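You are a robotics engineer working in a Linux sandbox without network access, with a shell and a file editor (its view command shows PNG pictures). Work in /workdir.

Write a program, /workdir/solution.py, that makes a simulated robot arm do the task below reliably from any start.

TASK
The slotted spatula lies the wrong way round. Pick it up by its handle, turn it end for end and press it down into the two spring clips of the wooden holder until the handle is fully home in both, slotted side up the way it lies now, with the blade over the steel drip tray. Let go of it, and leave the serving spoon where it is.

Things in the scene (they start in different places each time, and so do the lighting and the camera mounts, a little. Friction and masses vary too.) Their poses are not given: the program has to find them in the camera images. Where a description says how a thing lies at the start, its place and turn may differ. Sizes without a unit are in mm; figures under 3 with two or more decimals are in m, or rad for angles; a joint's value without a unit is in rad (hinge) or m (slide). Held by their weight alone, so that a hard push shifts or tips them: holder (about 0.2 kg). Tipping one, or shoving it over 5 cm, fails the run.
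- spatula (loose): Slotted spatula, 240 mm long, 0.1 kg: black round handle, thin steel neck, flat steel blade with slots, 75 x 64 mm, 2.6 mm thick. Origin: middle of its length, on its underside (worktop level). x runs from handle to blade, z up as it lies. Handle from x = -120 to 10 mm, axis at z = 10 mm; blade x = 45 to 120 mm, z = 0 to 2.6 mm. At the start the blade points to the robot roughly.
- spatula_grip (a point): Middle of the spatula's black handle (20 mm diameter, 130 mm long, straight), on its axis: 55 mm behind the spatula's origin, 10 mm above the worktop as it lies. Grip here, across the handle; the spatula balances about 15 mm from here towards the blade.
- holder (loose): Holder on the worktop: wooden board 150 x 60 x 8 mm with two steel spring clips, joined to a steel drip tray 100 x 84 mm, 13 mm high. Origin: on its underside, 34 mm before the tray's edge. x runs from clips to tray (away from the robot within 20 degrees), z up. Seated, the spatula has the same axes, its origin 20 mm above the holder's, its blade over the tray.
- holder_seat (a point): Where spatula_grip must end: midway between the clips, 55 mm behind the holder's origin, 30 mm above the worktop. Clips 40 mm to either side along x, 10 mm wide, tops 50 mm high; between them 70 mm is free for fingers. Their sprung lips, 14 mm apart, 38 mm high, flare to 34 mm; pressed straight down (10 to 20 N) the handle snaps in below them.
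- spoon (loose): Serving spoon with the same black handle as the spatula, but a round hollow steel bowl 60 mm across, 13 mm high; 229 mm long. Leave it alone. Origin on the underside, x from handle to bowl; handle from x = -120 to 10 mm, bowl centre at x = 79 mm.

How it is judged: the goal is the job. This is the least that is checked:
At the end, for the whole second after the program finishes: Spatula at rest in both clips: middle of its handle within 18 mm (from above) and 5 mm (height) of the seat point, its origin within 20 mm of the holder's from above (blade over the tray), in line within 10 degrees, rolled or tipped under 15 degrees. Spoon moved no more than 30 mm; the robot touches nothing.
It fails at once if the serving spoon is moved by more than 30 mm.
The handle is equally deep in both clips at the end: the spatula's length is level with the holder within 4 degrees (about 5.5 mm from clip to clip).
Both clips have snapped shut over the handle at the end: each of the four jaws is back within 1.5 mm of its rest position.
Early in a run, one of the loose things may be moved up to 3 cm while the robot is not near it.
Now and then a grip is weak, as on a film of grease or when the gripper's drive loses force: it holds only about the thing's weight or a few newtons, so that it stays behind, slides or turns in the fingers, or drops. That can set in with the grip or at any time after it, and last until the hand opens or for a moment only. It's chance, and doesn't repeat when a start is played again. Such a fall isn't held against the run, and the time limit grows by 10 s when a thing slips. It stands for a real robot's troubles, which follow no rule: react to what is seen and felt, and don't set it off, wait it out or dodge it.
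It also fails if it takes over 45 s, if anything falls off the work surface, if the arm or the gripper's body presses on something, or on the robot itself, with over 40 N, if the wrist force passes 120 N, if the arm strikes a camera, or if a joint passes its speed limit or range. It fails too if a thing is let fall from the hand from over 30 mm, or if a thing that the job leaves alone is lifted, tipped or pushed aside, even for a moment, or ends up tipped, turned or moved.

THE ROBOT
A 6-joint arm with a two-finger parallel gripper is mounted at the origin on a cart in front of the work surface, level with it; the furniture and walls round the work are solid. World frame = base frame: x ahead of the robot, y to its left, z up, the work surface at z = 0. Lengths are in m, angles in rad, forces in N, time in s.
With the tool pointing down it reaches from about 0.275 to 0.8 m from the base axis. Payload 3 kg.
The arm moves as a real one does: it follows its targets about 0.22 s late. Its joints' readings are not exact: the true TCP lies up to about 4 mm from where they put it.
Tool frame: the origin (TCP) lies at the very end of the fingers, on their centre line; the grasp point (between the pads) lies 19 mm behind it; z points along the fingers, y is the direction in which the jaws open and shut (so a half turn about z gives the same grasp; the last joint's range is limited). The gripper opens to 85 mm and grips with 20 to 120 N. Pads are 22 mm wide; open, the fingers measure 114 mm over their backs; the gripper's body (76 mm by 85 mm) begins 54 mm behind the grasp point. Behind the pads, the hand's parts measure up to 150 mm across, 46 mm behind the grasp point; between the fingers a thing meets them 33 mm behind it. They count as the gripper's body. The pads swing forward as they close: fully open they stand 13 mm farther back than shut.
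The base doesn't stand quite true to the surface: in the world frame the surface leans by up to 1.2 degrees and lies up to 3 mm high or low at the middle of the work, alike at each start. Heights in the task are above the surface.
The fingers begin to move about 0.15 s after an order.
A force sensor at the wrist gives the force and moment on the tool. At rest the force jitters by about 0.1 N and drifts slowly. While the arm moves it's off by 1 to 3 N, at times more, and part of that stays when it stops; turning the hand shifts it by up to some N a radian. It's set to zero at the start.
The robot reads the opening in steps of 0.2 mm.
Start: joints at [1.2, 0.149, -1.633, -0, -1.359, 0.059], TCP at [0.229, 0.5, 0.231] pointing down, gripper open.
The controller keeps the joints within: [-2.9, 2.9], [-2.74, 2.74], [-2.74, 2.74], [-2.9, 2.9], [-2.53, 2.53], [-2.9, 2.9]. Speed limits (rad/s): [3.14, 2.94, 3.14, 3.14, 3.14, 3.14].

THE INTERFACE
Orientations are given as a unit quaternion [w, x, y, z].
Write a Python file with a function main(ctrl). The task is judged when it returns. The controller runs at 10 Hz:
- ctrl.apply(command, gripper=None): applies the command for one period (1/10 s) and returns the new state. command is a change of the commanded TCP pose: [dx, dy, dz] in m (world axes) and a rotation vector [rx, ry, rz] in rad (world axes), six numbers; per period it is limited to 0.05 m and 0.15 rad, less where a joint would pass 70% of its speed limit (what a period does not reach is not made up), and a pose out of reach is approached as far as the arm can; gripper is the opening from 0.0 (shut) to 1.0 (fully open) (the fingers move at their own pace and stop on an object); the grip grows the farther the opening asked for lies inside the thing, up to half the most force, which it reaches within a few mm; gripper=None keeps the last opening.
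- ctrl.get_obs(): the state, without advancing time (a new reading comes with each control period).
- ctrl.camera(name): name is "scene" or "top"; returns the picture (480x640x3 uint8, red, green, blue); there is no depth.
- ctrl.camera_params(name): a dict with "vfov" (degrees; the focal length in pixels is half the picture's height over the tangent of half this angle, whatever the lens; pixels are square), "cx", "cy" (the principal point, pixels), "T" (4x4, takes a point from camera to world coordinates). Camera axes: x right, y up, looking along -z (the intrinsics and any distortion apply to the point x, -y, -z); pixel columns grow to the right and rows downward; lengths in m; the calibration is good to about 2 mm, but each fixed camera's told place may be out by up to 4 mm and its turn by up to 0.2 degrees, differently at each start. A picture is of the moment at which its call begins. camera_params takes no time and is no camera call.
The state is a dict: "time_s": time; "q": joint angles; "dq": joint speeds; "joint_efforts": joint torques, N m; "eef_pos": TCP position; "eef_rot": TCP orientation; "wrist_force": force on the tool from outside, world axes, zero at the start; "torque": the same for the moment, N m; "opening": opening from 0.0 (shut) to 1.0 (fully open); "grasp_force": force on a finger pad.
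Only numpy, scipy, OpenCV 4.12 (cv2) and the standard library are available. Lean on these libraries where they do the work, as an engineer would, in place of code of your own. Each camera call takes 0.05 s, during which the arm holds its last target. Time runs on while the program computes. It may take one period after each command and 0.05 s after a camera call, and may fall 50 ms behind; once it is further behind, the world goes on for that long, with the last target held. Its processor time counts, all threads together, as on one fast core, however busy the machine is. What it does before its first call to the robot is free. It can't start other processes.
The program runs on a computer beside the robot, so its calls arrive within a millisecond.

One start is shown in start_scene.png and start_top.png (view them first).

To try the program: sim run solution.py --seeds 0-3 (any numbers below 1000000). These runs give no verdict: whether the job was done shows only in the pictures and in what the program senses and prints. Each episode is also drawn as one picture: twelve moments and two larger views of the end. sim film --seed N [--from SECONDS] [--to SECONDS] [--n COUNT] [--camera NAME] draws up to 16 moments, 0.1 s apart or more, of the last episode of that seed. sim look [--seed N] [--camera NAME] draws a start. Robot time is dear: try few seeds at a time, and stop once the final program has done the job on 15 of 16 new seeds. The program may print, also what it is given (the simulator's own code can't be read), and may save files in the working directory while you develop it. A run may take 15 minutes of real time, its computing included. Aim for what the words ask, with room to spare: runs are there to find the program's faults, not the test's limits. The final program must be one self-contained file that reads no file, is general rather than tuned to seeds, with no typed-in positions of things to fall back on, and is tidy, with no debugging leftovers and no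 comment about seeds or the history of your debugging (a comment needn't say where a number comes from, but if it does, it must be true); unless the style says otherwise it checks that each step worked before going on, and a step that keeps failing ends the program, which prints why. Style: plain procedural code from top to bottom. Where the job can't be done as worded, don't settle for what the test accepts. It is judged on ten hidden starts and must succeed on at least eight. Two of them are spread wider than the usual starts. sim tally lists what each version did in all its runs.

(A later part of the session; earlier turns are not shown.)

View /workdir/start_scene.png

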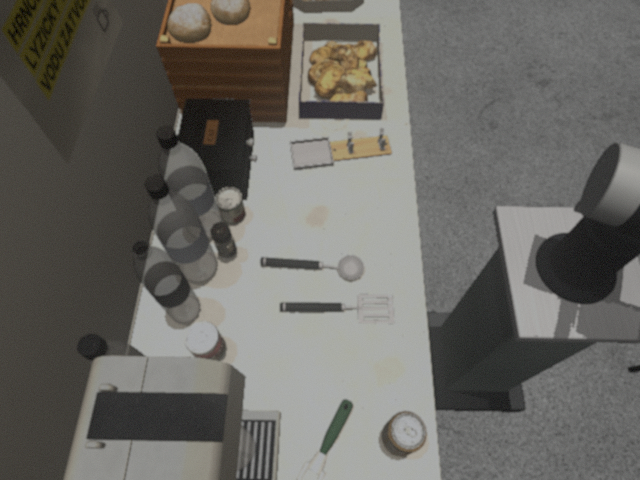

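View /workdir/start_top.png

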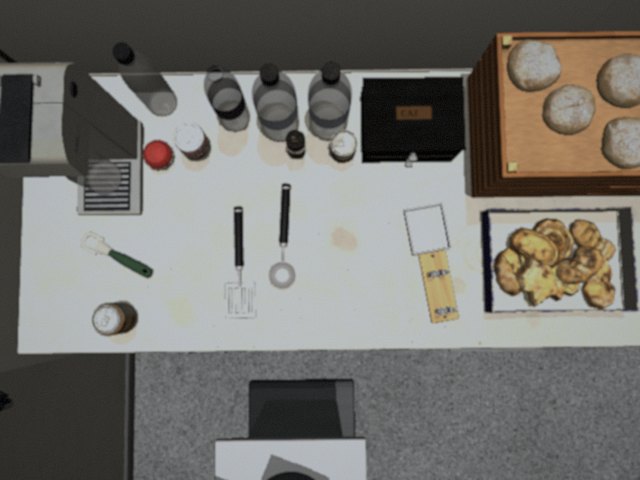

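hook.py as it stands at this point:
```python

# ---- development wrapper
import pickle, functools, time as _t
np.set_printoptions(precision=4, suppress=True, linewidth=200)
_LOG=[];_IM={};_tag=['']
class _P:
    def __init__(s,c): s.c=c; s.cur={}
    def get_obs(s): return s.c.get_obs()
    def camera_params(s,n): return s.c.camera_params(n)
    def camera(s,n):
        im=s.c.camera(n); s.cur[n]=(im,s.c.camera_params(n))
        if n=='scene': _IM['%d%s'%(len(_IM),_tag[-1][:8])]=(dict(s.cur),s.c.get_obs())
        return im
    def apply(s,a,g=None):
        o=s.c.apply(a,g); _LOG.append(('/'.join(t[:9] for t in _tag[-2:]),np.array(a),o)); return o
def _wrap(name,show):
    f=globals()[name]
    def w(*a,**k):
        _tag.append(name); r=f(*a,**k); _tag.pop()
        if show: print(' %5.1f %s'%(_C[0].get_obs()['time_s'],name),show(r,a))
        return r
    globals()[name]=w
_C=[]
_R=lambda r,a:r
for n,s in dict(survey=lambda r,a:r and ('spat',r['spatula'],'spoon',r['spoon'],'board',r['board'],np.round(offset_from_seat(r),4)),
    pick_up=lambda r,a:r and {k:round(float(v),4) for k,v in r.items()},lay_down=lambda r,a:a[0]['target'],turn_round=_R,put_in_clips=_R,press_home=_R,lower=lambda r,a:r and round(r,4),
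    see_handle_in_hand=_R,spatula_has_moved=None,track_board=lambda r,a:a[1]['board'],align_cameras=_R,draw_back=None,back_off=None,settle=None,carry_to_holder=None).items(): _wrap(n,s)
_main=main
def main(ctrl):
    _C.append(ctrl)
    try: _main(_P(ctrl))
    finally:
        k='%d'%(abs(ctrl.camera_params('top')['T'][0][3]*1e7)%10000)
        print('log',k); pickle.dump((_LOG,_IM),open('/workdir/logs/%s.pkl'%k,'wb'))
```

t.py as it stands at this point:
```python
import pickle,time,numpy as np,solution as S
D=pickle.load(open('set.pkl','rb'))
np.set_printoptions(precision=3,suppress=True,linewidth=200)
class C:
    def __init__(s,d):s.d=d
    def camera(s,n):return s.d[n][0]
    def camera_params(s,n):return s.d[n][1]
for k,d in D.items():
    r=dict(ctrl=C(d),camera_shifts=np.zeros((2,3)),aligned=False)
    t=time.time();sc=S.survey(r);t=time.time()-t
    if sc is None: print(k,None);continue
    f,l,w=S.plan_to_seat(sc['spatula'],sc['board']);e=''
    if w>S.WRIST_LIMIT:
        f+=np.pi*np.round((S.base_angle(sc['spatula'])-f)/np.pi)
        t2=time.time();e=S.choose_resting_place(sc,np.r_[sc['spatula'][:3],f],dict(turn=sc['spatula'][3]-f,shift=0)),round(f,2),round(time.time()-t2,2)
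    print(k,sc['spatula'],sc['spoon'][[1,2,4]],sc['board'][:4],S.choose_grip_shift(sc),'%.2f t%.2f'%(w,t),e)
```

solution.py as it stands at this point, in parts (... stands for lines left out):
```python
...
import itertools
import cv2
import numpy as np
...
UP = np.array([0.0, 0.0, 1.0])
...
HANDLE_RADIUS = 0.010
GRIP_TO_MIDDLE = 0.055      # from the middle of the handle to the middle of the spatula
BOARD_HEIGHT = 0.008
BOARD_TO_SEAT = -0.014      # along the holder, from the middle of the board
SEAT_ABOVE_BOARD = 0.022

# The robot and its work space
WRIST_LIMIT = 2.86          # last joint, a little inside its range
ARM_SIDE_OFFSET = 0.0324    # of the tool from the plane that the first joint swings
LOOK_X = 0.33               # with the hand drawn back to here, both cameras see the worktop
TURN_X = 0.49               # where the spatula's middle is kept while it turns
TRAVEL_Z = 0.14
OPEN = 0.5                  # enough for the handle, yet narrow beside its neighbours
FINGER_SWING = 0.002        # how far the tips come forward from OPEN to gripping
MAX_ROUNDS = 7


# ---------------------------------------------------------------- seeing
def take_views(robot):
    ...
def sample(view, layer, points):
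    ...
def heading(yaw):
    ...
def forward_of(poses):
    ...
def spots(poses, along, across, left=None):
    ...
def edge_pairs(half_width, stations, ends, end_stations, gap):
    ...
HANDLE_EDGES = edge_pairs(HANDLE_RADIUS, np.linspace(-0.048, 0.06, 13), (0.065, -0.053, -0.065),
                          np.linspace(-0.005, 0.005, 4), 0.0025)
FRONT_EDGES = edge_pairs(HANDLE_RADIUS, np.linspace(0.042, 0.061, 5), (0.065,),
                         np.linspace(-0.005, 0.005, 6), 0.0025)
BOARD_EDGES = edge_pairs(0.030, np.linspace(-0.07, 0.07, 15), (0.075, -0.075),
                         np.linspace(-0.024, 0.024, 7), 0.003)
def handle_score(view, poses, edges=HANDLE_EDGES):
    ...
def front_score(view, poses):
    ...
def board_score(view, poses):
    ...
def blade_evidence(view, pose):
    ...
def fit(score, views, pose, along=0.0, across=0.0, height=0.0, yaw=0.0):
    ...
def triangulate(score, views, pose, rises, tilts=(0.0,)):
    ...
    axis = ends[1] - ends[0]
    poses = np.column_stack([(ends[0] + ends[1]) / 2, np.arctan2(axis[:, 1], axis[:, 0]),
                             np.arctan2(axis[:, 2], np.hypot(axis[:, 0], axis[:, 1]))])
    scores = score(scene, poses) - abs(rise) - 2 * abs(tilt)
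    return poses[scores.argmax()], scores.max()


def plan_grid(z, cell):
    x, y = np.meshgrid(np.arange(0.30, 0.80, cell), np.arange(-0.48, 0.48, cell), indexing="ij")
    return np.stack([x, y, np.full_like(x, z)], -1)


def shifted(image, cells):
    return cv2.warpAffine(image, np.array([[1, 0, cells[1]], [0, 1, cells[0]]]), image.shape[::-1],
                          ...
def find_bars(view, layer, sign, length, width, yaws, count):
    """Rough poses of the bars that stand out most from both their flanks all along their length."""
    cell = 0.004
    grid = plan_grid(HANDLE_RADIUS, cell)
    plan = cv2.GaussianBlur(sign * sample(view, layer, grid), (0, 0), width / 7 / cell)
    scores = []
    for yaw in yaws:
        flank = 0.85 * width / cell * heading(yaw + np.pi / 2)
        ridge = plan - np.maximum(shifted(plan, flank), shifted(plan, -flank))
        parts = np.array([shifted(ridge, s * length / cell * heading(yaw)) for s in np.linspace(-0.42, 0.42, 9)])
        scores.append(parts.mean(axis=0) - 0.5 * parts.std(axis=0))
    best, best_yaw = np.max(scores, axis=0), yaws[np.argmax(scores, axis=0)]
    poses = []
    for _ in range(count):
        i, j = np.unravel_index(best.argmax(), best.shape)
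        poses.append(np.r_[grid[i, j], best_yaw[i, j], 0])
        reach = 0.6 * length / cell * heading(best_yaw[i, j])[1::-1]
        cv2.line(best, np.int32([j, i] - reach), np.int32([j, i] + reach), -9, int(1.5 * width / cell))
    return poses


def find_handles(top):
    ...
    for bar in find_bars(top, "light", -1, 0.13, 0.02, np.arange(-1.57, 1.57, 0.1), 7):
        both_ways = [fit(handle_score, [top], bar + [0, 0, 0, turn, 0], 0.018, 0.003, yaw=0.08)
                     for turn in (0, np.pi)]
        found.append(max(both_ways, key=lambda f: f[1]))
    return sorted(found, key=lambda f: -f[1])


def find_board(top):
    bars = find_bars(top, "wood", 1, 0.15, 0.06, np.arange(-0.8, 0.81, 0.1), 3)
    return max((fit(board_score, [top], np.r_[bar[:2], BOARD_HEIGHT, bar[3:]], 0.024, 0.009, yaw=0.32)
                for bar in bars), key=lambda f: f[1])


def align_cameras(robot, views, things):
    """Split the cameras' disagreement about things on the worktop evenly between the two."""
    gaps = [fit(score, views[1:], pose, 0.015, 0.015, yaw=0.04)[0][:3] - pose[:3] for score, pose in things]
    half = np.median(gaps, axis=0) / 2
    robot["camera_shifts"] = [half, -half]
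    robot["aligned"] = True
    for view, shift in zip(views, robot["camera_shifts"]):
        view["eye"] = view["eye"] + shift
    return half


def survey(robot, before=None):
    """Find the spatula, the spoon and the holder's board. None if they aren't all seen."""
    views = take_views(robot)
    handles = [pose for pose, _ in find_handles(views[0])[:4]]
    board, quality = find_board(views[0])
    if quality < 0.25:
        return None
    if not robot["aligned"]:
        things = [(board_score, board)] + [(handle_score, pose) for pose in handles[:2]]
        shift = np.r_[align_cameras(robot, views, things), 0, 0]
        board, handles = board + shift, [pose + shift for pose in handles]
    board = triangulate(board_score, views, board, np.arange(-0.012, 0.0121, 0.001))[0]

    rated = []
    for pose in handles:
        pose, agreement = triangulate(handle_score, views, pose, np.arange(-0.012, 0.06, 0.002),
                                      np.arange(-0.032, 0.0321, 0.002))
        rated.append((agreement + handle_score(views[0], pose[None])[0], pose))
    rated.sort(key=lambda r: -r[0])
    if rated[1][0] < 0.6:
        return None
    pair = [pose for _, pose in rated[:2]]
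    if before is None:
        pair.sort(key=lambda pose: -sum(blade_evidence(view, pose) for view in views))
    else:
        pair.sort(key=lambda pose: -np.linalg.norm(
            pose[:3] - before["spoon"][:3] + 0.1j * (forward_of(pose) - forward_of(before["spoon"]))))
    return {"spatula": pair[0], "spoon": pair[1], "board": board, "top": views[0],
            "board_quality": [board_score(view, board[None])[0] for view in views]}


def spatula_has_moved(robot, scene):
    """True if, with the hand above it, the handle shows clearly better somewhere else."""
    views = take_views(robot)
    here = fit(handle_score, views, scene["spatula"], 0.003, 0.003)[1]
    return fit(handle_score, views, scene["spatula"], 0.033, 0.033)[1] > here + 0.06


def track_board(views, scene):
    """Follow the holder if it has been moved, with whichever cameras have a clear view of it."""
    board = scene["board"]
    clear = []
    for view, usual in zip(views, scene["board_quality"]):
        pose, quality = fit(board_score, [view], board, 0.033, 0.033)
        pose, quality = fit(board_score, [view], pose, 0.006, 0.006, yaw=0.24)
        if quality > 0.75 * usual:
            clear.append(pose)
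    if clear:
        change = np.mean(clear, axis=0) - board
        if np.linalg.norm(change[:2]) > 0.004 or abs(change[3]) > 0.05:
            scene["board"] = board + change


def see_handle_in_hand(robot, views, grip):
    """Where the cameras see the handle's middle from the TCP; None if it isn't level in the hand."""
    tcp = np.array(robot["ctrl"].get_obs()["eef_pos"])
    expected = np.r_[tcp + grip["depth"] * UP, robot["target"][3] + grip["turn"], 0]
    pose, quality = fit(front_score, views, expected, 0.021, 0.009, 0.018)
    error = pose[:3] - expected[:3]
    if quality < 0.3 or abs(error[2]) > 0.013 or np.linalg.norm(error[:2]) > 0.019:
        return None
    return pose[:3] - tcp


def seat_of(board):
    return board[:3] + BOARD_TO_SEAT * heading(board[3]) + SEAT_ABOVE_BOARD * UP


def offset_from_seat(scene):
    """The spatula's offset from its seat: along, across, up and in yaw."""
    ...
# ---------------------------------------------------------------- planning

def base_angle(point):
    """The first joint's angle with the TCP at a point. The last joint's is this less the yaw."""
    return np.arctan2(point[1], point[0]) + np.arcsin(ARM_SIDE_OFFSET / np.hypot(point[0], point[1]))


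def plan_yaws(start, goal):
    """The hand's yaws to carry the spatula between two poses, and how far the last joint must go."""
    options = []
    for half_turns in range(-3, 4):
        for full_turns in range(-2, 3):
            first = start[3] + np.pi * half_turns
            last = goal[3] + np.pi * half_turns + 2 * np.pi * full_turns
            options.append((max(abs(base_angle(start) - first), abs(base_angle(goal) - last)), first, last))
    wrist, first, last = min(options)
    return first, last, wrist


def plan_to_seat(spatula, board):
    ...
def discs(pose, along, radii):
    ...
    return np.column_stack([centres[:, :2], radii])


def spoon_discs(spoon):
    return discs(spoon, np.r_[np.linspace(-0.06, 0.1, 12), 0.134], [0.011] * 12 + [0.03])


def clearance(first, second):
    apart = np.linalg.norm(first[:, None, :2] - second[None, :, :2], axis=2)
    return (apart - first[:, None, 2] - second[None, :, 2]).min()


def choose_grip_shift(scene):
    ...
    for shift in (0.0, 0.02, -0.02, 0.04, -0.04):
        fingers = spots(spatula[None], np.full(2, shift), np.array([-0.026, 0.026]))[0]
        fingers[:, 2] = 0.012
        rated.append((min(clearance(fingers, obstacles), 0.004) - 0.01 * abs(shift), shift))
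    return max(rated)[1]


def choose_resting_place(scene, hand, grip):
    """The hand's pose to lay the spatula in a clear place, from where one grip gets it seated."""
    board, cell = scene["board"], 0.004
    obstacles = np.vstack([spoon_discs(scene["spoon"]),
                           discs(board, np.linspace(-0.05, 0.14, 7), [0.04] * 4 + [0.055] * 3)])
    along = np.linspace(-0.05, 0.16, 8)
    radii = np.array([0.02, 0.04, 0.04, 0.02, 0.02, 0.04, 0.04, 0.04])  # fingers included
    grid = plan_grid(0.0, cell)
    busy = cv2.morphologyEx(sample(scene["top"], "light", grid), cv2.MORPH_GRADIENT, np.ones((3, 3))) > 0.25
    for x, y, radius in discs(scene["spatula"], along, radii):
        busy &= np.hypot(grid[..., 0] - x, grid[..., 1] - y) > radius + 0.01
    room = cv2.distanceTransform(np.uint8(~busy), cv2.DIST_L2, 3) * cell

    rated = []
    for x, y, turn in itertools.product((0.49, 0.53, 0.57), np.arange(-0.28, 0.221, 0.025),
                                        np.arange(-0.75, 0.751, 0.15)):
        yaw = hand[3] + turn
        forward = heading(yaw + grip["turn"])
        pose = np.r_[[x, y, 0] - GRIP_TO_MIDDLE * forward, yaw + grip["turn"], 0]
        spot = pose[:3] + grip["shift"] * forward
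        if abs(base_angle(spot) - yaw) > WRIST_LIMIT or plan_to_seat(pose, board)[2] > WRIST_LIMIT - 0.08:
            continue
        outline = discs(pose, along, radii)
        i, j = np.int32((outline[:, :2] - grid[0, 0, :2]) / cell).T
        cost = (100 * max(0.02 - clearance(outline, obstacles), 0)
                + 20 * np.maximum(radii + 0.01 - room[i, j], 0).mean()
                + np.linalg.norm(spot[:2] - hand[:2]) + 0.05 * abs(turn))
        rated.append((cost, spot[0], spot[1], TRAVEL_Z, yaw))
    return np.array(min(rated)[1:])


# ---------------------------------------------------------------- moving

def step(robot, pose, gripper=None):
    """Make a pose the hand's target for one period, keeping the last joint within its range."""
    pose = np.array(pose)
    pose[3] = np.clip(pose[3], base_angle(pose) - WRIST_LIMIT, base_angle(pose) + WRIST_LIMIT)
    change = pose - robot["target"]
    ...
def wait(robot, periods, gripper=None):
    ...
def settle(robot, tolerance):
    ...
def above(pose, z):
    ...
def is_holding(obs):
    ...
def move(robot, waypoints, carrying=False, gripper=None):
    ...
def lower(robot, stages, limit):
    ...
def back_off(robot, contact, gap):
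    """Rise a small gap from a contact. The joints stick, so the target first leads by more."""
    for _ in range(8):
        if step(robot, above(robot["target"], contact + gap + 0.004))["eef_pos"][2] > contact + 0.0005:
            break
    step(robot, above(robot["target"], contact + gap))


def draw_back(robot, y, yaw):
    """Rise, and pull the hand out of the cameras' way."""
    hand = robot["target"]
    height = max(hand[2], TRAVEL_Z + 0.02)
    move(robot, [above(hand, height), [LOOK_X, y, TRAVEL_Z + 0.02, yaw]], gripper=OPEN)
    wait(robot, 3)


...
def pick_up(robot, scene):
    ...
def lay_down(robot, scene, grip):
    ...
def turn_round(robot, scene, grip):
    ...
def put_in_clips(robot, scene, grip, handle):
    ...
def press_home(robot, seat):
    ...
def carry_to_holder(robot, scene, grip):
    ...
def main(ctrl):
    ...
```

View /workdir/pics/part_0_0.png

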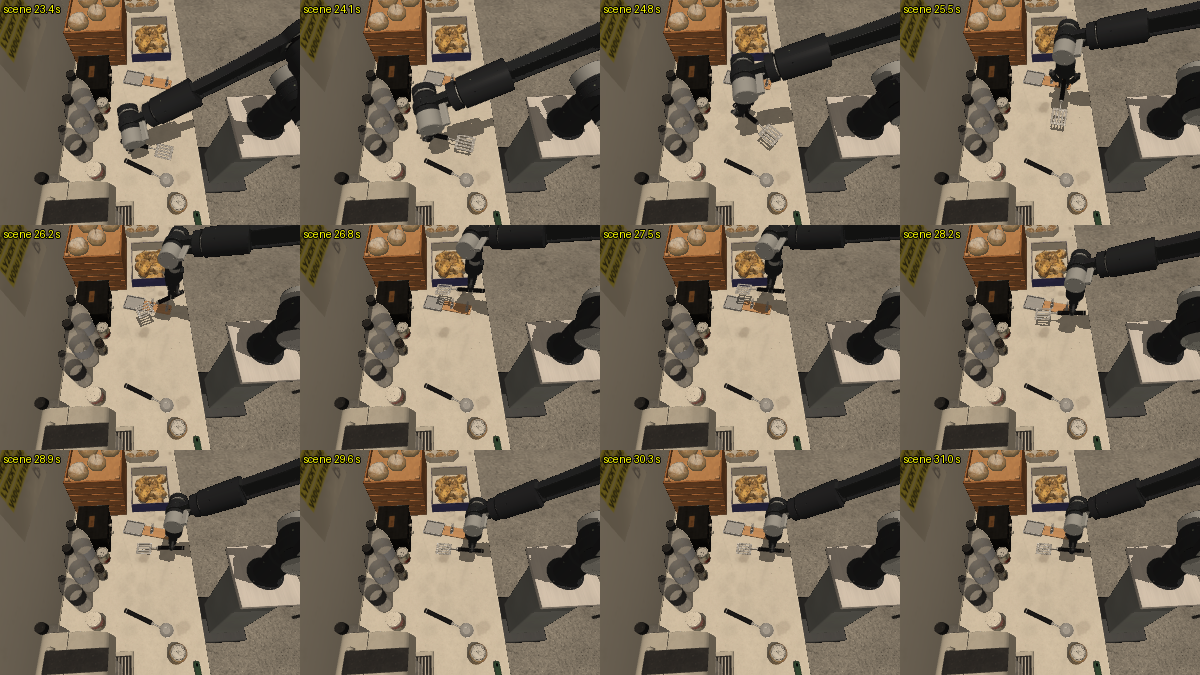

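```bash
cd /workdir; python3 - <<'E'
s=open('solution.py').read()
def rep(a,b,new):
    global s
    i=s.index(a); j=s.index(b,i) if b else len(s)
    s=s[:i]+new+s[j:]
def sub(a,b):
    global s
    assert s.count(a)==1,a
    s=s.replace(a,b)
rep("def find_board(top)","def spatula_has_moved",'''def find_board(top):
    """Pose and score of the best match to the board anywhere in the top picture."""
    found = []
    for bar in find_bars(top, "wood", 1, 0.15, 0.06, np.arange(-0.8, 0.81, 0.1), 3):
        bar[2] = BOARD_HEIGHT
        pose = fit(board_score, [top], bar, 0.024, 0.009, yaw=0.32)[0]
        found.append(fit(board_score, [top], pose, 0.012, 0.012, yaw=0.08))
    return max(found, key=lambda f: f[1])


def find_board_near(view, board):
    """Pose and score of the board, which may have been moved a few centimetres."""
    pose = fit(board_score, [view], board, 0.036, 0.036)[0]
    return fit(board_score, [view], pose, 0.009, 0.009, yaw=0.24)


def align_cameras(robot):
    """Split the cameras' disagreement about the things on the worktop evenly between the two."""
    top, scene = take_views(robot)
    things = [(handle_score, pose) for pose, _ in find_handles(top)[:2]] + [(board_score, find_board(top)[0])]
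    gaps = [fit(score, [scene], pose, 0.015, 0.015, yaw=0.04)[0][:3] - pose[:3] for score, pose in things]
    half = np.median(gaps, axis=0) / 2
    robot["camera_shifts"] = [half, -half]


def survey(robot, before):
    """Find the spatula, the spoon and the holder's board. None if they aren't all seen."""
    views = take_views(robot)
    if before is None:
        board, quality = find_board(views[0])
        board = triangulate(board_score, views, board, np.arange(-0.012, 0.0121, 0.001))[0]
    else:
        board, quality = find_board_near(views[0], before["board"])

    rated = []
    for pose, score in find_handles(views[0])[:4]:
        pose, agreement = triangulate(handle_score, views, pose, np.arange(-0.012, 0.06, 0.002),
                                      np.arange(-0.032, 0.0321, 0.002))
        rated.append((score + agreement, pose))
    rated.sort(key=lambda r: -r[0])
    if quality < 0.25 or rated[1][0] < 0.6:
        return None
    pair = [pose for _, pose in rated[:2]]
    if before is None:
        spatula, spoon = sorted(pair, key=lambda pose: -sum(blade_evidence(view, pose) for view in views))
    else:
        ends = np.array([-0.065, 0.134]), np.zeros(2)
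        spoon, spatula = sorted(pair, key=lambda pose: np.linalg.norm(
            spots(pose[None], *ends) - spots(before["spoon"][None], *ends)))
    return {"spatula": spatula, "spoon": spoon, "board": board, "top": views[0],
            "board_quality": [board_score(view, board[None])[0] for view in views]}


''')
sub('''        pose, quality = fit(board_score, [view], board, 0.033, 0.033)
        pose, quality = fit(board_score, [view], pose, 0.006, 0.006, yaw=0.24)
''','''        pose, quality = find_board_near(view, board)
''')
rep("def see_handle_in_hand","def seat_of",'''def see_handle_in_hand(robot, views, grip):
    """How far from its expected place the cameras see the held handle; None if it has slipped."""
    tcp = np.array(robot["ctrl"].get_obs()["eef_pos"])
    expected = np.r_[tcp + grip["depth"] * UP, robot["target"][3] + grip["turn"], 0]
    pose, quality = fit(front_score, views, expected, 0.021, 0.009, 0.021)
    error = pose[:3] - expected[:3]
    if quality < 0.3 or abs(error[2]) > 0.015 or np.linalg.norm(error[:2]) > 0.019:
        return None
    return error


''')
rep("def choose_resting_place","# ---------------------------------------------------------------- moving",'''def plan_grip(scene):
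    """Where to grip, and whether that one grip can take the spatula all the way into the clips."""
    spatula = scene["spatula"]
    shift = choose_grip_shift(scene)
    spot = spatula[:3] + shift * forward_of(spatula)
    flat = spatula[2] < HANDLE_RADIUS + 0.017 and abs(spatula[4]) < 0.12
    yaw, _, wrist = plan_to_seat(spatula, scene["board"])
    direct = flat and shift == 0 and wrist <= WRIST_LIMIT
    if not direct:
        yaw = easiest_yaw(spot, yaw)
    return {"hand": np.r_[spot, yaw], "turn": spatula[3] - yaw, "shift": shift, "flat": flat, "direct": direct}


def spatula_under(hand, grip):
    """The pose of the gripped spatula once it is laid down straight below the hand."""
    yaw = hand[3] + grip["turn"]
    return np.r_[hand[:2] - grip["shift"] * heading(yaw)[:2], HANDLE_RADIUS, yaw, 0]


def map_room(scene):
    """On the plan grid, the distance to the nearest edge seen that isn't the spatula's own."""
    grid = plan_grid(0.0)
    busy = cv2.morphologyEx(sample(scene["top"], "light", grid), cv2.MORPH_GRADIENT, np.ones((3, 3))) > 0.25
    for x, y, radius in spatula_discs(scene["spatula"]):
        busy &= np.hypot(grid[..., 0] - x, grid[..., 1] - y) > radius + 0.005
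    return cv2.distanceTransform(np.uint8(~busy), cv2.DIST_L2, 3) * CELL


def crowding(pose, obstacles, room):
    """Zero for a spatula's pose that is well clear of everything, and the greater the worse."""
    outline = spatula_discs(pose)
    cells = np.int32((outline[:, :2] - [WORK_X[0], WORK_Y[0]]) / CELL)
    i, j = np.clip(cells, 0, np.array(room.shape) - 1).T
    return (100 * max(0.015 - clearance(outline, obstacles), 0)
            + 20 * np.maximum(outline[:, 2] + 0.005 - room[i, j], 0).mean())


def choose_resting_place(scene, hand, grip):
    """The hand's pose over a clear place from where one grip can get the spatula seated.

    Its height is the present one if the way there is clear, and the travel height if not.
    """
    board = scene["board"]
    obstacles = np.vstack([spoon_discs(scene["spoon"]),
                           discs(board, np.linspace(-0.05, 0.14, 7), [0.04] * 4 + [0.055] * 3)])
    room = map_room(scene)
    rated = []
    for x, y, turn in itertools.product((0.49, 0.53, 0.57), np.arange(-0.28, 0.221, 0.025),
                                        np.arange(-0.75, 0.751, 0.15)):
        yaw = hand[3] + turn
        place = np.r_[[x, y, hand[2]] + (grip["shift"] - GRIP_TO_MIDDLE) * heading(yaw + grip["turn"]), yaw]
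        pose = spatula_under(place, grip)
        if abs(base_angle(place) - yaw) < WRIST_LIMIT and plan_to_seat(pose, board)[2] < WRIST_LIMIT - 0.08:
            effort = np.linalg.norm(place[:2] - hand[:2]) + 0.05 * abs(turn)
            rated.append((crowding(pose, obstacles, room) + effort, *place))
    place = np.array(min(rated)[1:])
    if any(crowding(spatula_under(way, grip), obstacles, room) > 0 for way in np.linspace(hand, place, 9)[2:]):
        place[2] = TRAVEL_Z
    return place


''')
rep("def plan_yaws","def discs",'''def easiest_yaw(point, yaw):
    """Of the yaws that give the same grip, the one nearest the middle of the last joint's range."""
    return yaw + np.pi * round((base_angle(point) - yaw) / np.pi)


def plan_to_seat(spatula, board):
    """The hand's yaws at the spatula and at the seat, and how far out that takes the last joint."""
    at_spatula, at_seat = base_angle(spatula), base_angle(seat_of(board))
    options = []
    for half_turns in (-1, 0, 1):
        first = easiest_yaw(spatula, spatula[3]) + np.pi * half_turns
        last = first + board[3] - spatula[3]
        last += 2 * np.pi * round((at_seat - last) / (2 * np.pi))
        options.append((first, last, max(abs(at_spatula - first), abs(at_seat - last))))
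    return min(options, key=lambda option: option[2])


''')
sub("def clearance(",'''def spatula_discs(spatula):
    """The spatula's outline, with room for the open fingers beside the handle."""
    return discs(spatula, np.linspace(-0.05, 0.16, 8), [0.02, 0.035, 0.035, 0.02, 0.02, 0.038, 0.038, 0.038])


def clearance(''')
sub('''def plan_grid(z, cell):
    x, y = np.meshgrid(np.arange(0.30, 0.80, cell), np.arange(-0.48, 0.48, cell), indexing="ij")''','''def plan_grid(z):
    x, y = np.meshgrid(np.arange(*WORK_X, CELL), np.arange(*WORK_Y, CELL), indexing="ij")''')
sub("    cell = 0.004\n    grid = plan_grid(HANDLE_RADIUS, cell)","    grid = plan_grid(HANDLE_RADIUS)")
s=s.replace("/ cell","/ CELL")
sub("LOOK_X = ","WORK_X = (0.30, 0.80)       # the part of the worktop that is searched\nWORK_Y = (-0.48, 0.48)\nCELL = 0.004                # of the plan views of it\nLOOK_X = ")
rep("def draw_back",None,'''def draw_back(robot, scene):
    """Rise and pull the hand out of the cameras' way, turning it on the way towards the next grip."""
    hand = robot["target"]
    aim = hand if scene is None else plan_grip(scene)["hand"]
    yaw = hand[3] + np.clip(aim[3] - hand[3], -1.0, 1.0)
    height = TRAVEL_Z + 0.02
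    move(robot, [above(hand, max(hand[2], height)), [LOOK_X, np.clip(aim[1], -0.3, 0.3), height, yaw]],
         gripper=OPEN)
    wait(robot, 2)


# ---------------------------------------------------------------- the steps of the job

def reach_down(robot, grip):
    """Lower the open fingers either side of the handle. False if they land on something."""
    handle_z = grip["hand"][2]
    if not grip["flat"]:
        stages = [(handle_z - 0.012, 0.025)]
    elif np.linalg.norm(grip["hand"][:2] - robot["worktop"][:2]) < 0.07:
        stages = [(robot["worktop"][2] + 0.007, 0.04), (robot["worktop"][2] + 0.0015, 0.02)]
    else:  # the handle is thin, so the fingertips feel for the worktop
        stages = [(handle_z - 0.003, 0.04), (handle_z - 0.028, 0.014)]
    contact = lower(robot, stages, 5.0)
    if contact is None:
        return True
    if contact > handle_z - 0.001:
        return False
    back_off(robot, contact, FINGER_SWING + 0.002)
    if grip["flat"]:
        robot["worktop"] = np.r_[grip["hand"][:2], contact + FINGER_SWING]
    return True


def pick_up(robot, scene):
    """Grip the handle and lift it. Returns how it is held, or None."""
    grip = plan_grip(scene)
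    hand = grip["hand"]
    move(robot, [above(hand, TRAVEL_Z), above(hand, hand[2] + 0.028)], gripper=OPEN)
    settle(robot, 0.004)
    if spatula_has_moved(robot, scene):
        print("The spatula has been moved.")
        return None
    if not reach_down(robot, grip):
        print("The fingers met something on the way down to the handle.")
        return None

    obs = wait(robot, 5, gripper=0.0)
    if is_holding(obs) and obs["grasp_force"] < 25:
        print("The grip is weak; gripping again.")
        wait(robot, 3, gripper=OPEN)
        obs = wait(robot, 5, gripper=0.0)
    # How far the handle's axis lies behind the fingertips.
    grip["depth"] = HANDLE_RADIUS + (robot["worktop"][2] - obs["eef_pos"][2] if grip["flat"] else 0)
    height = hand[2] + 0.025 if grip["flat"] and not grip["direct"] else TRAVEL_Z
    if not (is_holding(obs) and move(robot, [above(hand, height)], carrying=True)):
        print("The spatula did not come up with the hand.")
        return None
    return grip


def lay_down(robot, scene, grip):
    """Put the spatula flat on the worktop, turned so that a new grip can take it to the holder."""
    place = choose_resting_place(scene, robot["target"], grip)
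    height = robot["worktop"][2] + HANDLE_RADIUS - grip["depth"]
    if not (move(robot, [above(robot["target"], place[2])], carrying=True)
            and move(robot, [place, above(place, height + 0.025)], carrying=True)):
        print("The spatula slipped on the way to being laid down.")
        return
    settle(robot, 0.008)
    contact = lower(robot, [(height + 0.008, 0.04), (height - 0.004, 0.02)], 12.0)
    let_go(robot, contact)


def let_go(robot, contact):
    """Stop pushing, if there was a contact, and open the fingers."""
    if contact is not None:
        step(robot, above(robot["target"], contact + 0.003))
    wait(robot, 3, gripper=OPEN)


def turn_round(robot, scene, grip):
    """Turn the spatula about its middle, clear of the back of the worktop, on the way to the holder."""
    hand = robot["target"]
    yaw = hand[3] + scene["board"][3] - scene["spatula"][3]
    yaw += 2 * np.pi * round((base_angle(seat_of(scene["board"])) - yaw) / (2 * np.pi))
    start = hand[:3] + GRIP_TO_MIDDLE * heading(hand[3] + grip["turn"])
    end_y = np.clip(scene["board"][1], -TURN_Y, TURN_Y)
    waypoints = []
    for share in np.linspace(0.1, 1, 10):
        now = hand[3] + share * (yaw - hand[3])
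        middle = np.array([np.interp(share, [0, 0.3], [start[0], TURN_X]),
                           np.interp(share, [0, 1], [start[1], end_y]), TRAVEL_Z])
        waypoints.append(np.r_[middle - GRIP_TO_MIDDLE * heading(now + grip["turn"]), now])
    return move(robot, waypoints, carrying=True) and is_holding(settle(robot, 0.005))


def put_in_clips(robot, scene, grip, error):
    """Press the held handle into the clips and let go. The hand's pose at the seat, or None."""
    board = scene["board"]
    yaw = board[3] - grip["turn"]
    yaw += 2 * np.pi * round((robot["target"][3] - yaw) / (2 * np.pi))
    # An error seen in height may as well be a tilt in the fingers, so it counts only in part.
    seat = np.r_[seat_of(board) - [error[0], error[1], np.clip(error[2] / 2, -0.004, 0.004)], yaw]
    home = seat[2] - grip["depth"]
    if not (move(robot, [above(seat, TRAVEL_Z), above(seat, home + 0.04)], carrying=True)
            and is_holding(settle(robot, 0.002))):
        print("The spatula slipped on the way to the clips.")
        return None
    contact = lower(robot, [(home + 0.018, 0.035), (home - 0.003, 0.016)], 22.0)
    held = is_holding(robot["ctrl"].get_obs())
    let_go(robot, contact)
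    if not held:
        print("The spatula slipped at the clips.")
        return None
    return seat


def press_home(robot, seat):
    """Push on the handle between the clips with the shut fingertips, which needs no friction.

    True if the handle bottoms out at the height of the seat.
    """
    home = seat[2] + HANDLE_RADIUS
    move(robot, [above(seat, home + 0.028)])
    settle(robot, 0.012)
    wait(robot, 3, gripper=0.0)
    contact = lower(robot, [(home + 0.005, 0.035), (home - 0.012, 0.01)], 22.0)
    move(robot, [above(seat, home + 0.03)])
    return contact is not None and abs(contact - home) < 0.008


def carry_to_holder(robot, scene, grip):
    """Take the held spatula into the clips. True if it was felt to go home."""
    track_board(take_views(robot), scene)
    if not turn_round(robot, scene, grip):
        print("The spatula slipped during the turn.")
        return False
    views = take_views(robot)
    track_board(views, scene)
    error = see_handle_in_hand(robot, views, grip)
    if error is None:
        print("The spatula has shifted in the fingers.")
    elif plan_to_seat(scene["spatula"], scene["board"])[2] > WRIST_LIMIT + 0.03:
        print("The holder has been moved out of this grip's reach.")
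    else:
        seat = put_in_clips(robot, scene, grip, error)
        return seat is not None and press_home(robot, seat)
    lay_down(robot, scene, grip)
    return False


def main(ctrl):
    obs = ctrl.get_obs()
    robot = {"ctrl": ctrl,
             "target": np.r_[obs["eef_pos"], obs["q"][0] - obs["q"][5]],
             "camera_shifts": np.zeros((2, 3)),
             "worktop": np.zeros(3)}  # the point of the worktop last touched
    align_cameras(robot)
    scene = survey(robot, None)
    felt_home = False

    for _ in range(MAX_ROUNDS):
        draw_back(robot, scene)
        seen = survey(robot, scene)
        if seen is None:
            print("The spatula, the spoon and the holder are not all to be seen.")
            continue
        scene = seen
        along, across, up, turn = offset_from_seat(scene)
        in_clips = abs(along) < 0.03 and abs(across) < 0.01 and abs(turn) < 0.2

        # A handle that has snapped in is never gripped again: that would lift the holder.
        if felt_home and not in_clips:
            print("Stopping: the handle was felt to go home, but isn't seen in the clips.")
            return
        if felt_home and abs(scene["spatula"][4]) < 0.13:
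            print(f"The spatula is home in both clips, {1000 * along:+.0f} mm from the seat along the holder.")
            return
        if in_clips and (felt_home or abs(along) < 0.014 or up < 0.008):
            print("The handle lies in the clips but may not be home; pressing it.")
            seat = seat_of(scene["board"])
            seat = np.r_[seat, easiest_yaw(seat, scene["board"][3])]
            move(robot, [above(seat, TRAVEL_Z)])
            felt_home = press_home(robot, seat)
            continue

        grip = pick_up(robot, scene)
        if grip is None:
            wait(robot, 2, gripper=OPEN)
            continue
        if grip["direct"]:
            felt_home = carry_to_holder(robot, scene, grip)
        else:
            lay_down(robot, scene, grip)
        scene["spatula"] = spatula_under(robot["target"], grip)
    print(f"Giving up: the spatula isn't known to be home after {MAX_ROUNDS} rounds.")
''')
sub("TRAVEL_Z = 0.14","TURN_Y = 0.2                # and how far to either side the turn may end\nTRAVEL_Z = 0.14")
open('solution.py','w').write(s)

h=open('hook.py').read()
h=h.replace("{k:round(float(v),4) for k,v in r.items()}","{k:np.round(v*1.0,4) for k,v in r.items()}").replace("align_cameras=_R","align_cameras=lambda r,a:a[0]['camera_shifts'][0],choose_resting_place=_R,fit=None")
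h=h.replace(",fit=None","")
h=h.replace("np.array(a),o)); return o","np.array(a),o))\n        if 44.5<o['time_s']<44.65 or o['time_s']>54.6: _save()\n        return o")
i=h.index("    finally:")
h=h[:i]+"""    finally: print('log',_save())
def _save():
    k='%d'%(abs(_C[0].camera_params('top')['T'][0][3]*1e7)%10000)
    pickle.dump((_LOG,_IM),open('/workdir/logs/%s.pkl'%k,'wb')); return k
_fit=fit
def fit(score,views,pose,*a,**k):
    r=_fit(score,views,pose,*a,**k)
    if _tag[-1] in('see_handle_in_hand','spatula_has_moved'): print('       ',_tag[-1],r[0]-pose,[round(float(score(v,r[0][None])[0]),2) for v in views])
    return r
"""
open('hook.py','w').write(h)
t=open('t.py').read()
t=t.replace("t=time.time();sc=S.survey(r)","t=time.time();S.align_cameras(r);sc=S.survey(r,None)").replace("np.r_[sc['spatula'][:3],f]","np.r_[sc['spatula'][:2],.035,f]")
open('t.py','w').write(t)
E
python3 t.py; cat solution.py hook.py > dev.py; sim run dev.py --seeds 0,1,30
```

```text
0 [ 0.633  0.073  0.008 -2.957  0.   ] [0.178 0.01  0.   ] [ 0.498 -0.267  0.007 -0.29 ] 0.0 2.99 t0.40 (array([ 0.623,  0.081,  0.035, -0.265]), np.float64(0.19), 0.13)
1 [ 0.529 -0.323  0.002 -3.142  0.   ] [0.214 0.01  0.   ] [ 0.427 -0.124  0.007  0.265] 0.0 2.65 t0.42 
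2 [ 0.626 -0.064  0.01   2.828  0.031] [-0.253  0.004  0.   ] [ 0.475  0.224  0.018 -0.25 ] 0.0 2.37 t0.42 
3 [ 0.623 -0.242  0.006  2.665  0.031] [0.146 0.01  0.031] [ 0.502 -0.07   0.009  0.05 ] 0.0 2.99 t0.41 (array([ 0.625, -0.248,  0.035,  0.123]), np.float64(-0.48), 0.16)
4 [ 0.606 -0.048  0.01   2.942  0.   ] [-0.213  0.008  0.   ] [ 0.551  0.226  0.016 -0.255] 0.0 2.43 t0.36 
5 [ 0.567  0.258  0.012 -3.142  0.   ] [-0.07   0.008  0.031] [ 0.498 -0.214  0.008 -0.13 ] 0.0 2.66 t0.34 
6 [0.685 0.152 0.01  3.077 0.   ] [-0.027  0.01   0.   ] [ 0.426 -0.333  0.008 -0.08 ] 0.0 2.60 t0.35 
7 [ 0.606  0.119  0.01  -2.967  0.   ] [0.212 0.012 0.   ] [ 0.448 -0.21   0.003 -0.165] 0.0 2.93 t0.31 (array([0.615, 0.127, 0.035, 0.625]), np.float64(0.18), 0.07)
8 [ 0.591 -0.151  0.008  2.977  0.   ] [-0.056  0.01   0.   ] [0.45  0.151 0.02  0.175] 0.0 2.92 t0.29 (array([ 0.583, -0.14 ,  0.035,  0.285]), np.float64(-0.16), 0.07)
9 [ 0.622 -0.038  0.008 -3.042  0.   ] [0.163 0.01  0.031] [ 0.45  -0.234  0.007  0.165] 0.0 2.55 t0.27 
10 [ 0.54  -0.045  0.01  -2.827  0.   ] [0.177 0.014 0.   ] [ 0.494 -0.247  0.007 -0.21 ] 0.0 2.80 t0.27 
11 [ 0.651 -0.132  0.008  2.871  0.031] [-0.034  0.01   0.   ] [ 0.477  0.189  0.015 -0.29 ] 0.0 2.39 t0.27 
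12 [ 0.648 -0.032  0.008  2.932  0.   ] [0.239 0.01  0.   ] [ 0.465 -0.104  0.01  -0.195] 0.0 2.93 t0.32 (array([ 0.621, -0.024,  0.035, -0.36 ]), np.float64(-0.21), 0.09)
13 [ 0.551 -0.019  0.008  2.838  0.031] [0.213 0.01  0.031] [ 0.54  -0.205  0.008 -0.14 ] 0.0 2.81 t0.39 
14 [ 0.577 -0.327  0.004 -2.957  0.   ] [0.15  0.01  0.031] [ 0.473 -0.082  0.01   0.21 ] 0.0 2.49 t0.51 
15 [ 0.6   -0.107  0.004  3.097  0.   ] [0.014 0.01  0.   ] [ 0.618  0.202  0.015 -0.275] 0.0 2.49 t0.58 
16 [ 0.555  0.066  0.01  -2.891 -0.062] [ 0.173  0.016 -0.031] [ 0.47 -0.24  0.   -0.09] 0.0 2.81 t0.40 
17 [ 0.542 -0.357  0.004  3.002  0.   ] [-0.05  0.01  0.  ] [ 0.549  0.153  0.014 -0.08 ] 0.0 2.72 t0.40 
18 [ 0.626 -0.35   0.004 -3.087  0.   ] [-0.041  0.01   0.   ] [ 0.559  0.086  0.014 -0.255] 0.0 2.62 t0.39 
19 [ 0.637 -0.21   0.006 -2.868 -0.031] [ 0.164  0.01  -0.031] [ 0.491 -0.014  0.007 -0.265] 0.0 2.60 t0.40 
20 [ 0.597 -0.147  0.01  -2.727  0.   ] [-0.048  0.008  0.   ] [0.518 0.202 0.015 0.015] 0.0 2.54 t0.34 
21 [0.637 0.239 0.014 2.827 0.   ] [0.022 0.01  0.   ] [ 0.445 -0.254  0.006 -0.25 ] 0.0 2.42 t0.29 
22 [ 0.691  0.132  0.016 -2.917  0.   ] [-0.034  0.01   0.031] [ 0.516 -0.184  0.007  0.09 ] 0.0 2.76 t0.35 
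23 [0.542 0.097 0.01  3.012 0.   ] [-0.22   0.006  0.   ] [ 0.516  0.239  0.012 -0.23 ] 0.0 2.41 t0.54 
24 [ 0.638 -0.09   0.01   2.488  0.031] [-0.253  0.006  0.031] [ 0.474  0.164  0.014 -0.   ] 0.0 2.58 t0.59 
25 [ 0.542 -0.002  0.01  -2.822  0.   ] [0.135 0.01  0.   ] [ 0.522 -0.234  0.005 -0.075] 0.0 2.84 t0.47 
26 [ 0.56  -0.178  0.004  2.87   0.031] [0.134 0.01  0.031] [ 0.468 -0.005  0.012  0.12 ] 0.0 3.08 t0.47 (array([ 0.544, -0.17 ,  0.035,  0.178]), np.float64(-0.27), 0.14)
27 [0.554 0.003 0.01  3.027 0.   ] [-0.225  0.006  0.   ] [ 0.484  0.177  0.013 -0.115] 0.0 2.60 t0.41 
28 [ 0.56  -0.278  0.    -2.922  0.   ] [0.21 0.01 0.  ] [ 0.552  0.083  0.009 -0.285] 0.0 2.51 t0.40 
29 [ 0.583 -0.043  0.01   2.912  0.   ] [-0.25   0.004  0.   ] [ 0.51   0.079  0.011 -0.14 ] 0.0 2.78 t0.46 
30 [0.567 0.25  0.016 2.777 0.   ] [-0.019  0.01   0.   ] [ 0.512 -0.332  0.004  0.06 ] 0.0 2.31 t0.60 
31 [ 0.645 -0.194  0.01   2.501  0.031] [ 0.203  0.024 -0.031] [ 0.456 -0.282  0.008 -0.01 ] 0.0 2.64 t0.58 
32 [ 0.598 -0.316  0.002  2.772  0.   ] [-0.015  0.01  -0.031] [ 0.495  0.186  0.012 -0.11 ] 0.0 2.60 t0.48 
33 [ 0.587 -0.082  0.008  2.777  0.   ] [0.206 0.016 0.   ] [ 0.447 -0.301  0.005 -0.15 ] 0.0 2.75 t0.36 
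34 [ 0.573 -0.106  0.008 -3.067  0.   ] [-0.027  0.01   0.   ] [0.486 0.175 0.012 0.09 ] 0.0 2.81 t0.39 
35 [ 0.598  0.093  0.01  -2.937  0.   ] [-0.096  0.004  0.061] [ 0.449 -0.25   0.004  0.265] 0.0 2.41 t0.33 
100 [ 0.626 -0.064  0.01   2.828  0.031] [-0.253  0.004  0.   ] [ 0.475  0.224  0.018 -0.25 ] 0.0 2.37 t0.35 
101 [ 0.632  0.073  0.01  -2.957  0.   ] [0.178 0.01  0.   ] [ 0.498 -0.266  0.007 -0.29 ] 0.0 2.99 t0.33 (array([ 0.623,  0.081,  0.035, -0.265]), np.float64(0.19), 0.11)
102 [ 0.623 -0.243  0.006  2.665  0.031] [0.145 0.01  0.031] [ 0.502 -0.071  0.009  0.05 ] 0.0 2.99 t0.45 (array([ 0.625, -0.248,  0.035,  0.123]), np.float64(-0.48), 0.12)
103 [ 0.528 -0.323  0.    -3.137  0.   ] [0.214 0.01  0.   ] [ 0.427 -0.124  0.007  0.265] 0.0 2.64 t0.29 
seed 0: ran (28.99 s, 0.69 s of it while the program computed)
  peaks (forces smoothed over 0.04 s; joint_speed as a share of its limit): {'wrist_N': 29.91, 'joint_speed': 0.49}
  printed:
       0.3 align_cameras [-0.0042 -0.0003  0.    ]
       0.4 survey ('spat', array([ 0.632 ,  0.0733,  0.01  , -2.9566,  0.    ]), 'spoon', array([0.6086, 0.1782, 0.01  , 2.6366, 0.    ]), 'board', array([ 0.4974, -0.2659,  0.008 , -0.29  ,  0.    ]), array([ 0.0459,  0.3635, -0.02  , -2.6666]))
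       2.1 survey ('spat', array([ 0.632 ,  0.0733,  0.01  , -2.9566,  0.    ]), 'spoon', array([0.6085, 0.1782, 0.01  , 2.6366, 0.    ]), 'board', array([ 0.4978, -0.266 ,  0.008 , -0.29  ,  0.    ]), array([ 0.0456,  0.3635, -0.02  , -2.6666]))
            spatula_has_moved [-0.0001  0.0004  0.      0.      0.    ] [0.34, 0.31]
            spatula_has_moved [-0.0001  0.0004  0.      0.      0.    ] [0.34, 0.31]
       5.2 lower 0.0013
       6.5 pick_up {'hand': array([0.632 , 0.0733, 0.01  , 0.185 ]), 'turn': np.float64(-3.1416), 'shift': np.float64(0.0), 'flat': np.float64(1.0), 'direct': np.float64(0.0), 'depth': np.float64(0.0078)}
       6.6 choose_resting_place [ 0.6231  0.0806  0.035  -0.265 ]
       9.1 lower 0.0054
       9.5 lay_down [ 0.6231  0.0806  0.0084 -0.265 ]
      11.2 survey ('spat', array([0.6241, 0.0776, 0.008 , 2.8616, 0.    ]), 'spoon', array([0.6086, 0.1782, 0.01  , 2.6366, 0.    ]), 'board', array([ 0.4974, -0.2659,  0.008 , -0.29  ,  0.    ]), array([ 0.0371,  0.3654, -0.022 , -3.1316]))
            spatula_has_moved [0.0005 0.0003 0.     0.     0.    ] [0.46, 0.24]
            spatula_has_moved [0.0005 0.0003 0.     0.     0.    ] [0.46, 0.24]
      15.0 lower None
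      16.2 pick_up {'hand': array([0.6241, 0.0776, 0.008 , 2.8616]), 'turn': np.float64(0.0), 'shift': np.float64(0.0), 'flat': np.float64(1.0), 'direct': np.float64(1.0), 'depth': np.float64(0.0077)}
      16.3 track_board [ 0.4974 -0.2659  0.008  -0.29    0.    ]
      19.2 turn_round True
      19.3 track_board [ 0.4974 -0.2659  0.008  -0.29    0.    ]
            see_handle_in_hand [-0.001  -0.0032 -0.0004  0.      0.    ] [0.59, 0.57]
      19.3 see_handle_in_hand [-0.001  -0.0032 -0.0004]
      23.1 lower None
      23.4 put_in_clips [ 0.485  -0.2586  0.0302 -0.29  ]
      26.2 lower 0.0383
      26.5 press_home True
      27.7 survey ('spat', array([ 0.485 , -0.2631,  0.022 , -0.305 ,  0.    ]), 'spoon', array([0.6086, 0.1782, 0.01  , 2.6366, 0.    ]), 'board', array([ 0.4972, -0.2654,  0.008 , -0.3   ,  0.    ]), array([ 0.0017, -0.0014, -0.008 , -0.005 ]))
    The spatula is home in both clips, +2 mm from the seat along the holder.
    log 3642
seed 1: ran (24.33 s, 0.63 s of it while the program computed)
  peaks (forces smoothed over 0.04 s; joint_speed as a share of its limit): {'wrist_N': 50.34, 'joint_speed': 0.48}
  printed:
       0.3 align_cameras [ 0.0024 -0.0021  0.    ]
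       0.5 survey ('spat', array([ 0.5284, -0.3229,  0.    , -3.1416,  0.    ]), 'spoon', array([ 0.5597,  0.2144,  0.01  , -3.1216,  0.    ]), 'board', array([ 0.4274, -0.124 ,  0.007 ,  0.265 ,  0.    ]), array([ 0.0594, -0.2184, -0.029 ,  2.8766]))
       3.0 survey ('spat', array([ 0.5284, -0.3229,  0.    , -3.1416,  0.    ]), 'spoon', array([ 0.5597,  0.2144,  0.01  , -3.1216,  0.    ]), 'board', array([ 0.4275, -0.1244,  0.007 ,  0.27  ,  0.    ]), array([ 0.0584, -0.2183, -0.029 ,  2.8716]))
            spatula_has_moved [-0.0049 -0.0056  0.      0.      0.    ] [0.11, 0.08]
            spatula_has_moved [-0.0101 -0.018   0.      0.      0.    ] [0.08, 0.54]
    The spatula has been moved.
       6.4 pick_up None
       8.0 survey ('spat', array([ 0.5193, -0.3416,  0.    , -3.1416,  0.    ]), 'spoon', array([ 0.5596,  0.2139,  0.012 , -3.1216,  0.    ]), 'board', array([ 0.4274, -0.124 ,  0.007 ,  0.27  ,  0.    ]), array([ 0.0445, -0.2342, -0.029 ,  2.8716]))
            spatula_has_moved [-0.0008 -0.0019  0.      0.      0.    ] [0.04, 0.53]
            spatula_has_moved [-0.0008 -0.0019  0.      0.      0.    ] [0.04, 0.53]
      10.7 lower -0.0042
      12.3 pick_up {'hand': array([ 0.5193, -0.3416,  0.    , -3.1416]), 'turn': np.float64(0.0), 'shift': np.float64(0.0), 'flat': np.float64(1.0), 'direct': np.float64(1.0), 'depth': np.float64(0.0075)}
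      12.4 track_board [ 0.4274 -0.124   0.007   0.27    0.    ]
      15.6 turn_round True
      15.7 track_board [ 0.4274 -0.124   0.007   0.27    0.    ]
            see_handle_in_hand [-0.0044 -0.0008 -0.0023  0.      0.    ] [0.64, 0.69]
      15.7 see_handle_in_hand [-0.0044 -0.0008 -0.0023]
      18.9 lower 0.0234
      19.2 put_in_clips [ 0.4183 -0.1269  0.0301  0.27  ]
      21.8 lower 0.0406
      22.1 press_home True
      23.0 survey ('spat', array([ 0.4142, -0.1258,  0.028 ,  0.261 ,  0.0311]), 'spoon', array([ 0.5597,  0.2144,  0.01  , -3.1216,  0.    ]), 'board', array([ 0.426 , -0.1233,  0.007 ,  0.265 ,  0.    ]), array([ 0.0019,  0.0007, -0.001 , -0.004 ]))
    The spatula is home in both clips, +2 mm from the seat along the holder.
    log 5926
seed 30: ran (18.44 s, 0.44 s of it while the program computed)
  peaks (forces smoothed over 0.04 s; joint_speed as a share of its limit): {'wrist_N': 35.41, 'joint_speed': 0.59}
  printed:
       0.2 align_cameras [0.0025 0.0015 0.    ]
       0.4 survey ('spat', array([0.5641, 0.2479, 0.012 , 2.7766, 0.    ]), 'spoon', array([ 0.5974, -0.0206,  0.01  ,  2.9916,  0.    ]), 'board', array([ 0.5105, -0.3344,  0.008 ,  0.06  ,  0.    ]), array([ 0.1023,  0.5781, -0.018 ,  2.7166]))
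       1.9 survey ('spat', array([0.5641, 0.2479, 0.012 , 2.7766, 0.    ]), 'spoon', array([ 0.5978, -0.0207,  0.01  ,  2.9916,  0.    ]), 'board', array([ 0.4909, -0.3142,  0.008 ,  0.06  ,  0.    ]), array([ 0.1207,  0.5567, -0.018 ,  2.7166]))
            spatula_has_moved [ 0.0004 -0.0001  0.      0.      0.    ] [0.48, 0.24]
            spatula_has_moved [ 0.0004 -0.0001  0.      0.      0.    ] [0.48, 0.24]
       4.9 lower 0.0043
       6.6 pick_up {'hand': array([0.5641, 0.2479, 0.012 , 2.7766]), 'turn': np.float64(0.0), 'shift': np.float64(0.0), 'flat': np.float64(1.0), 'direct': np.float64(1.0), 'depth': np.float64(0.0077)}
       6.7 track_board [ 0.4909 -0.3142  0.008   0.06    0.    ]
       9.4 turn_round True
       9.5 track_board [ 0.4909 -0.3142  0.008   0.06    0.    ]
            see_handle_in_hand [-0.0027  0.0077  0.0146  0.      0.    ] [0.31, 0.67]
       9.5 see_handle_in_hand [-0.0027  0.0077  0.0146]
      12.9 lower 0.0222
      13.3 put_in_clips [ 0.4796 -0.3228  0.026   0.06  ]
      15.7 lower 0.0374
      16.0 press_home True
      17.1 survey ('spat', array([ 0.4788, -0.326 ,  0.028 ,  0.065 ,  0.    ]), 'spoon', array([ 0.5978, -0.0208,  0.01  ,  2.9916,  0.    ]), 'board', array([ 0.4912, -0.3247,  0.008 ,  0.06  ,  0.    ]), array([ 0.0016, -0.0005, -0.002 ,  0.005 ]))
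    The spatula is home in both clips, +2 mm from the seat along the holder.
    log 5649
seed 0 drawn, picture: /workdir/pics/film_10_0.png
seed 1 drawn, picture: /workdir/pics/film_10_1.png
seed 30 drawn, picture: /workdir/pics/film_10_30.png
3 run
```

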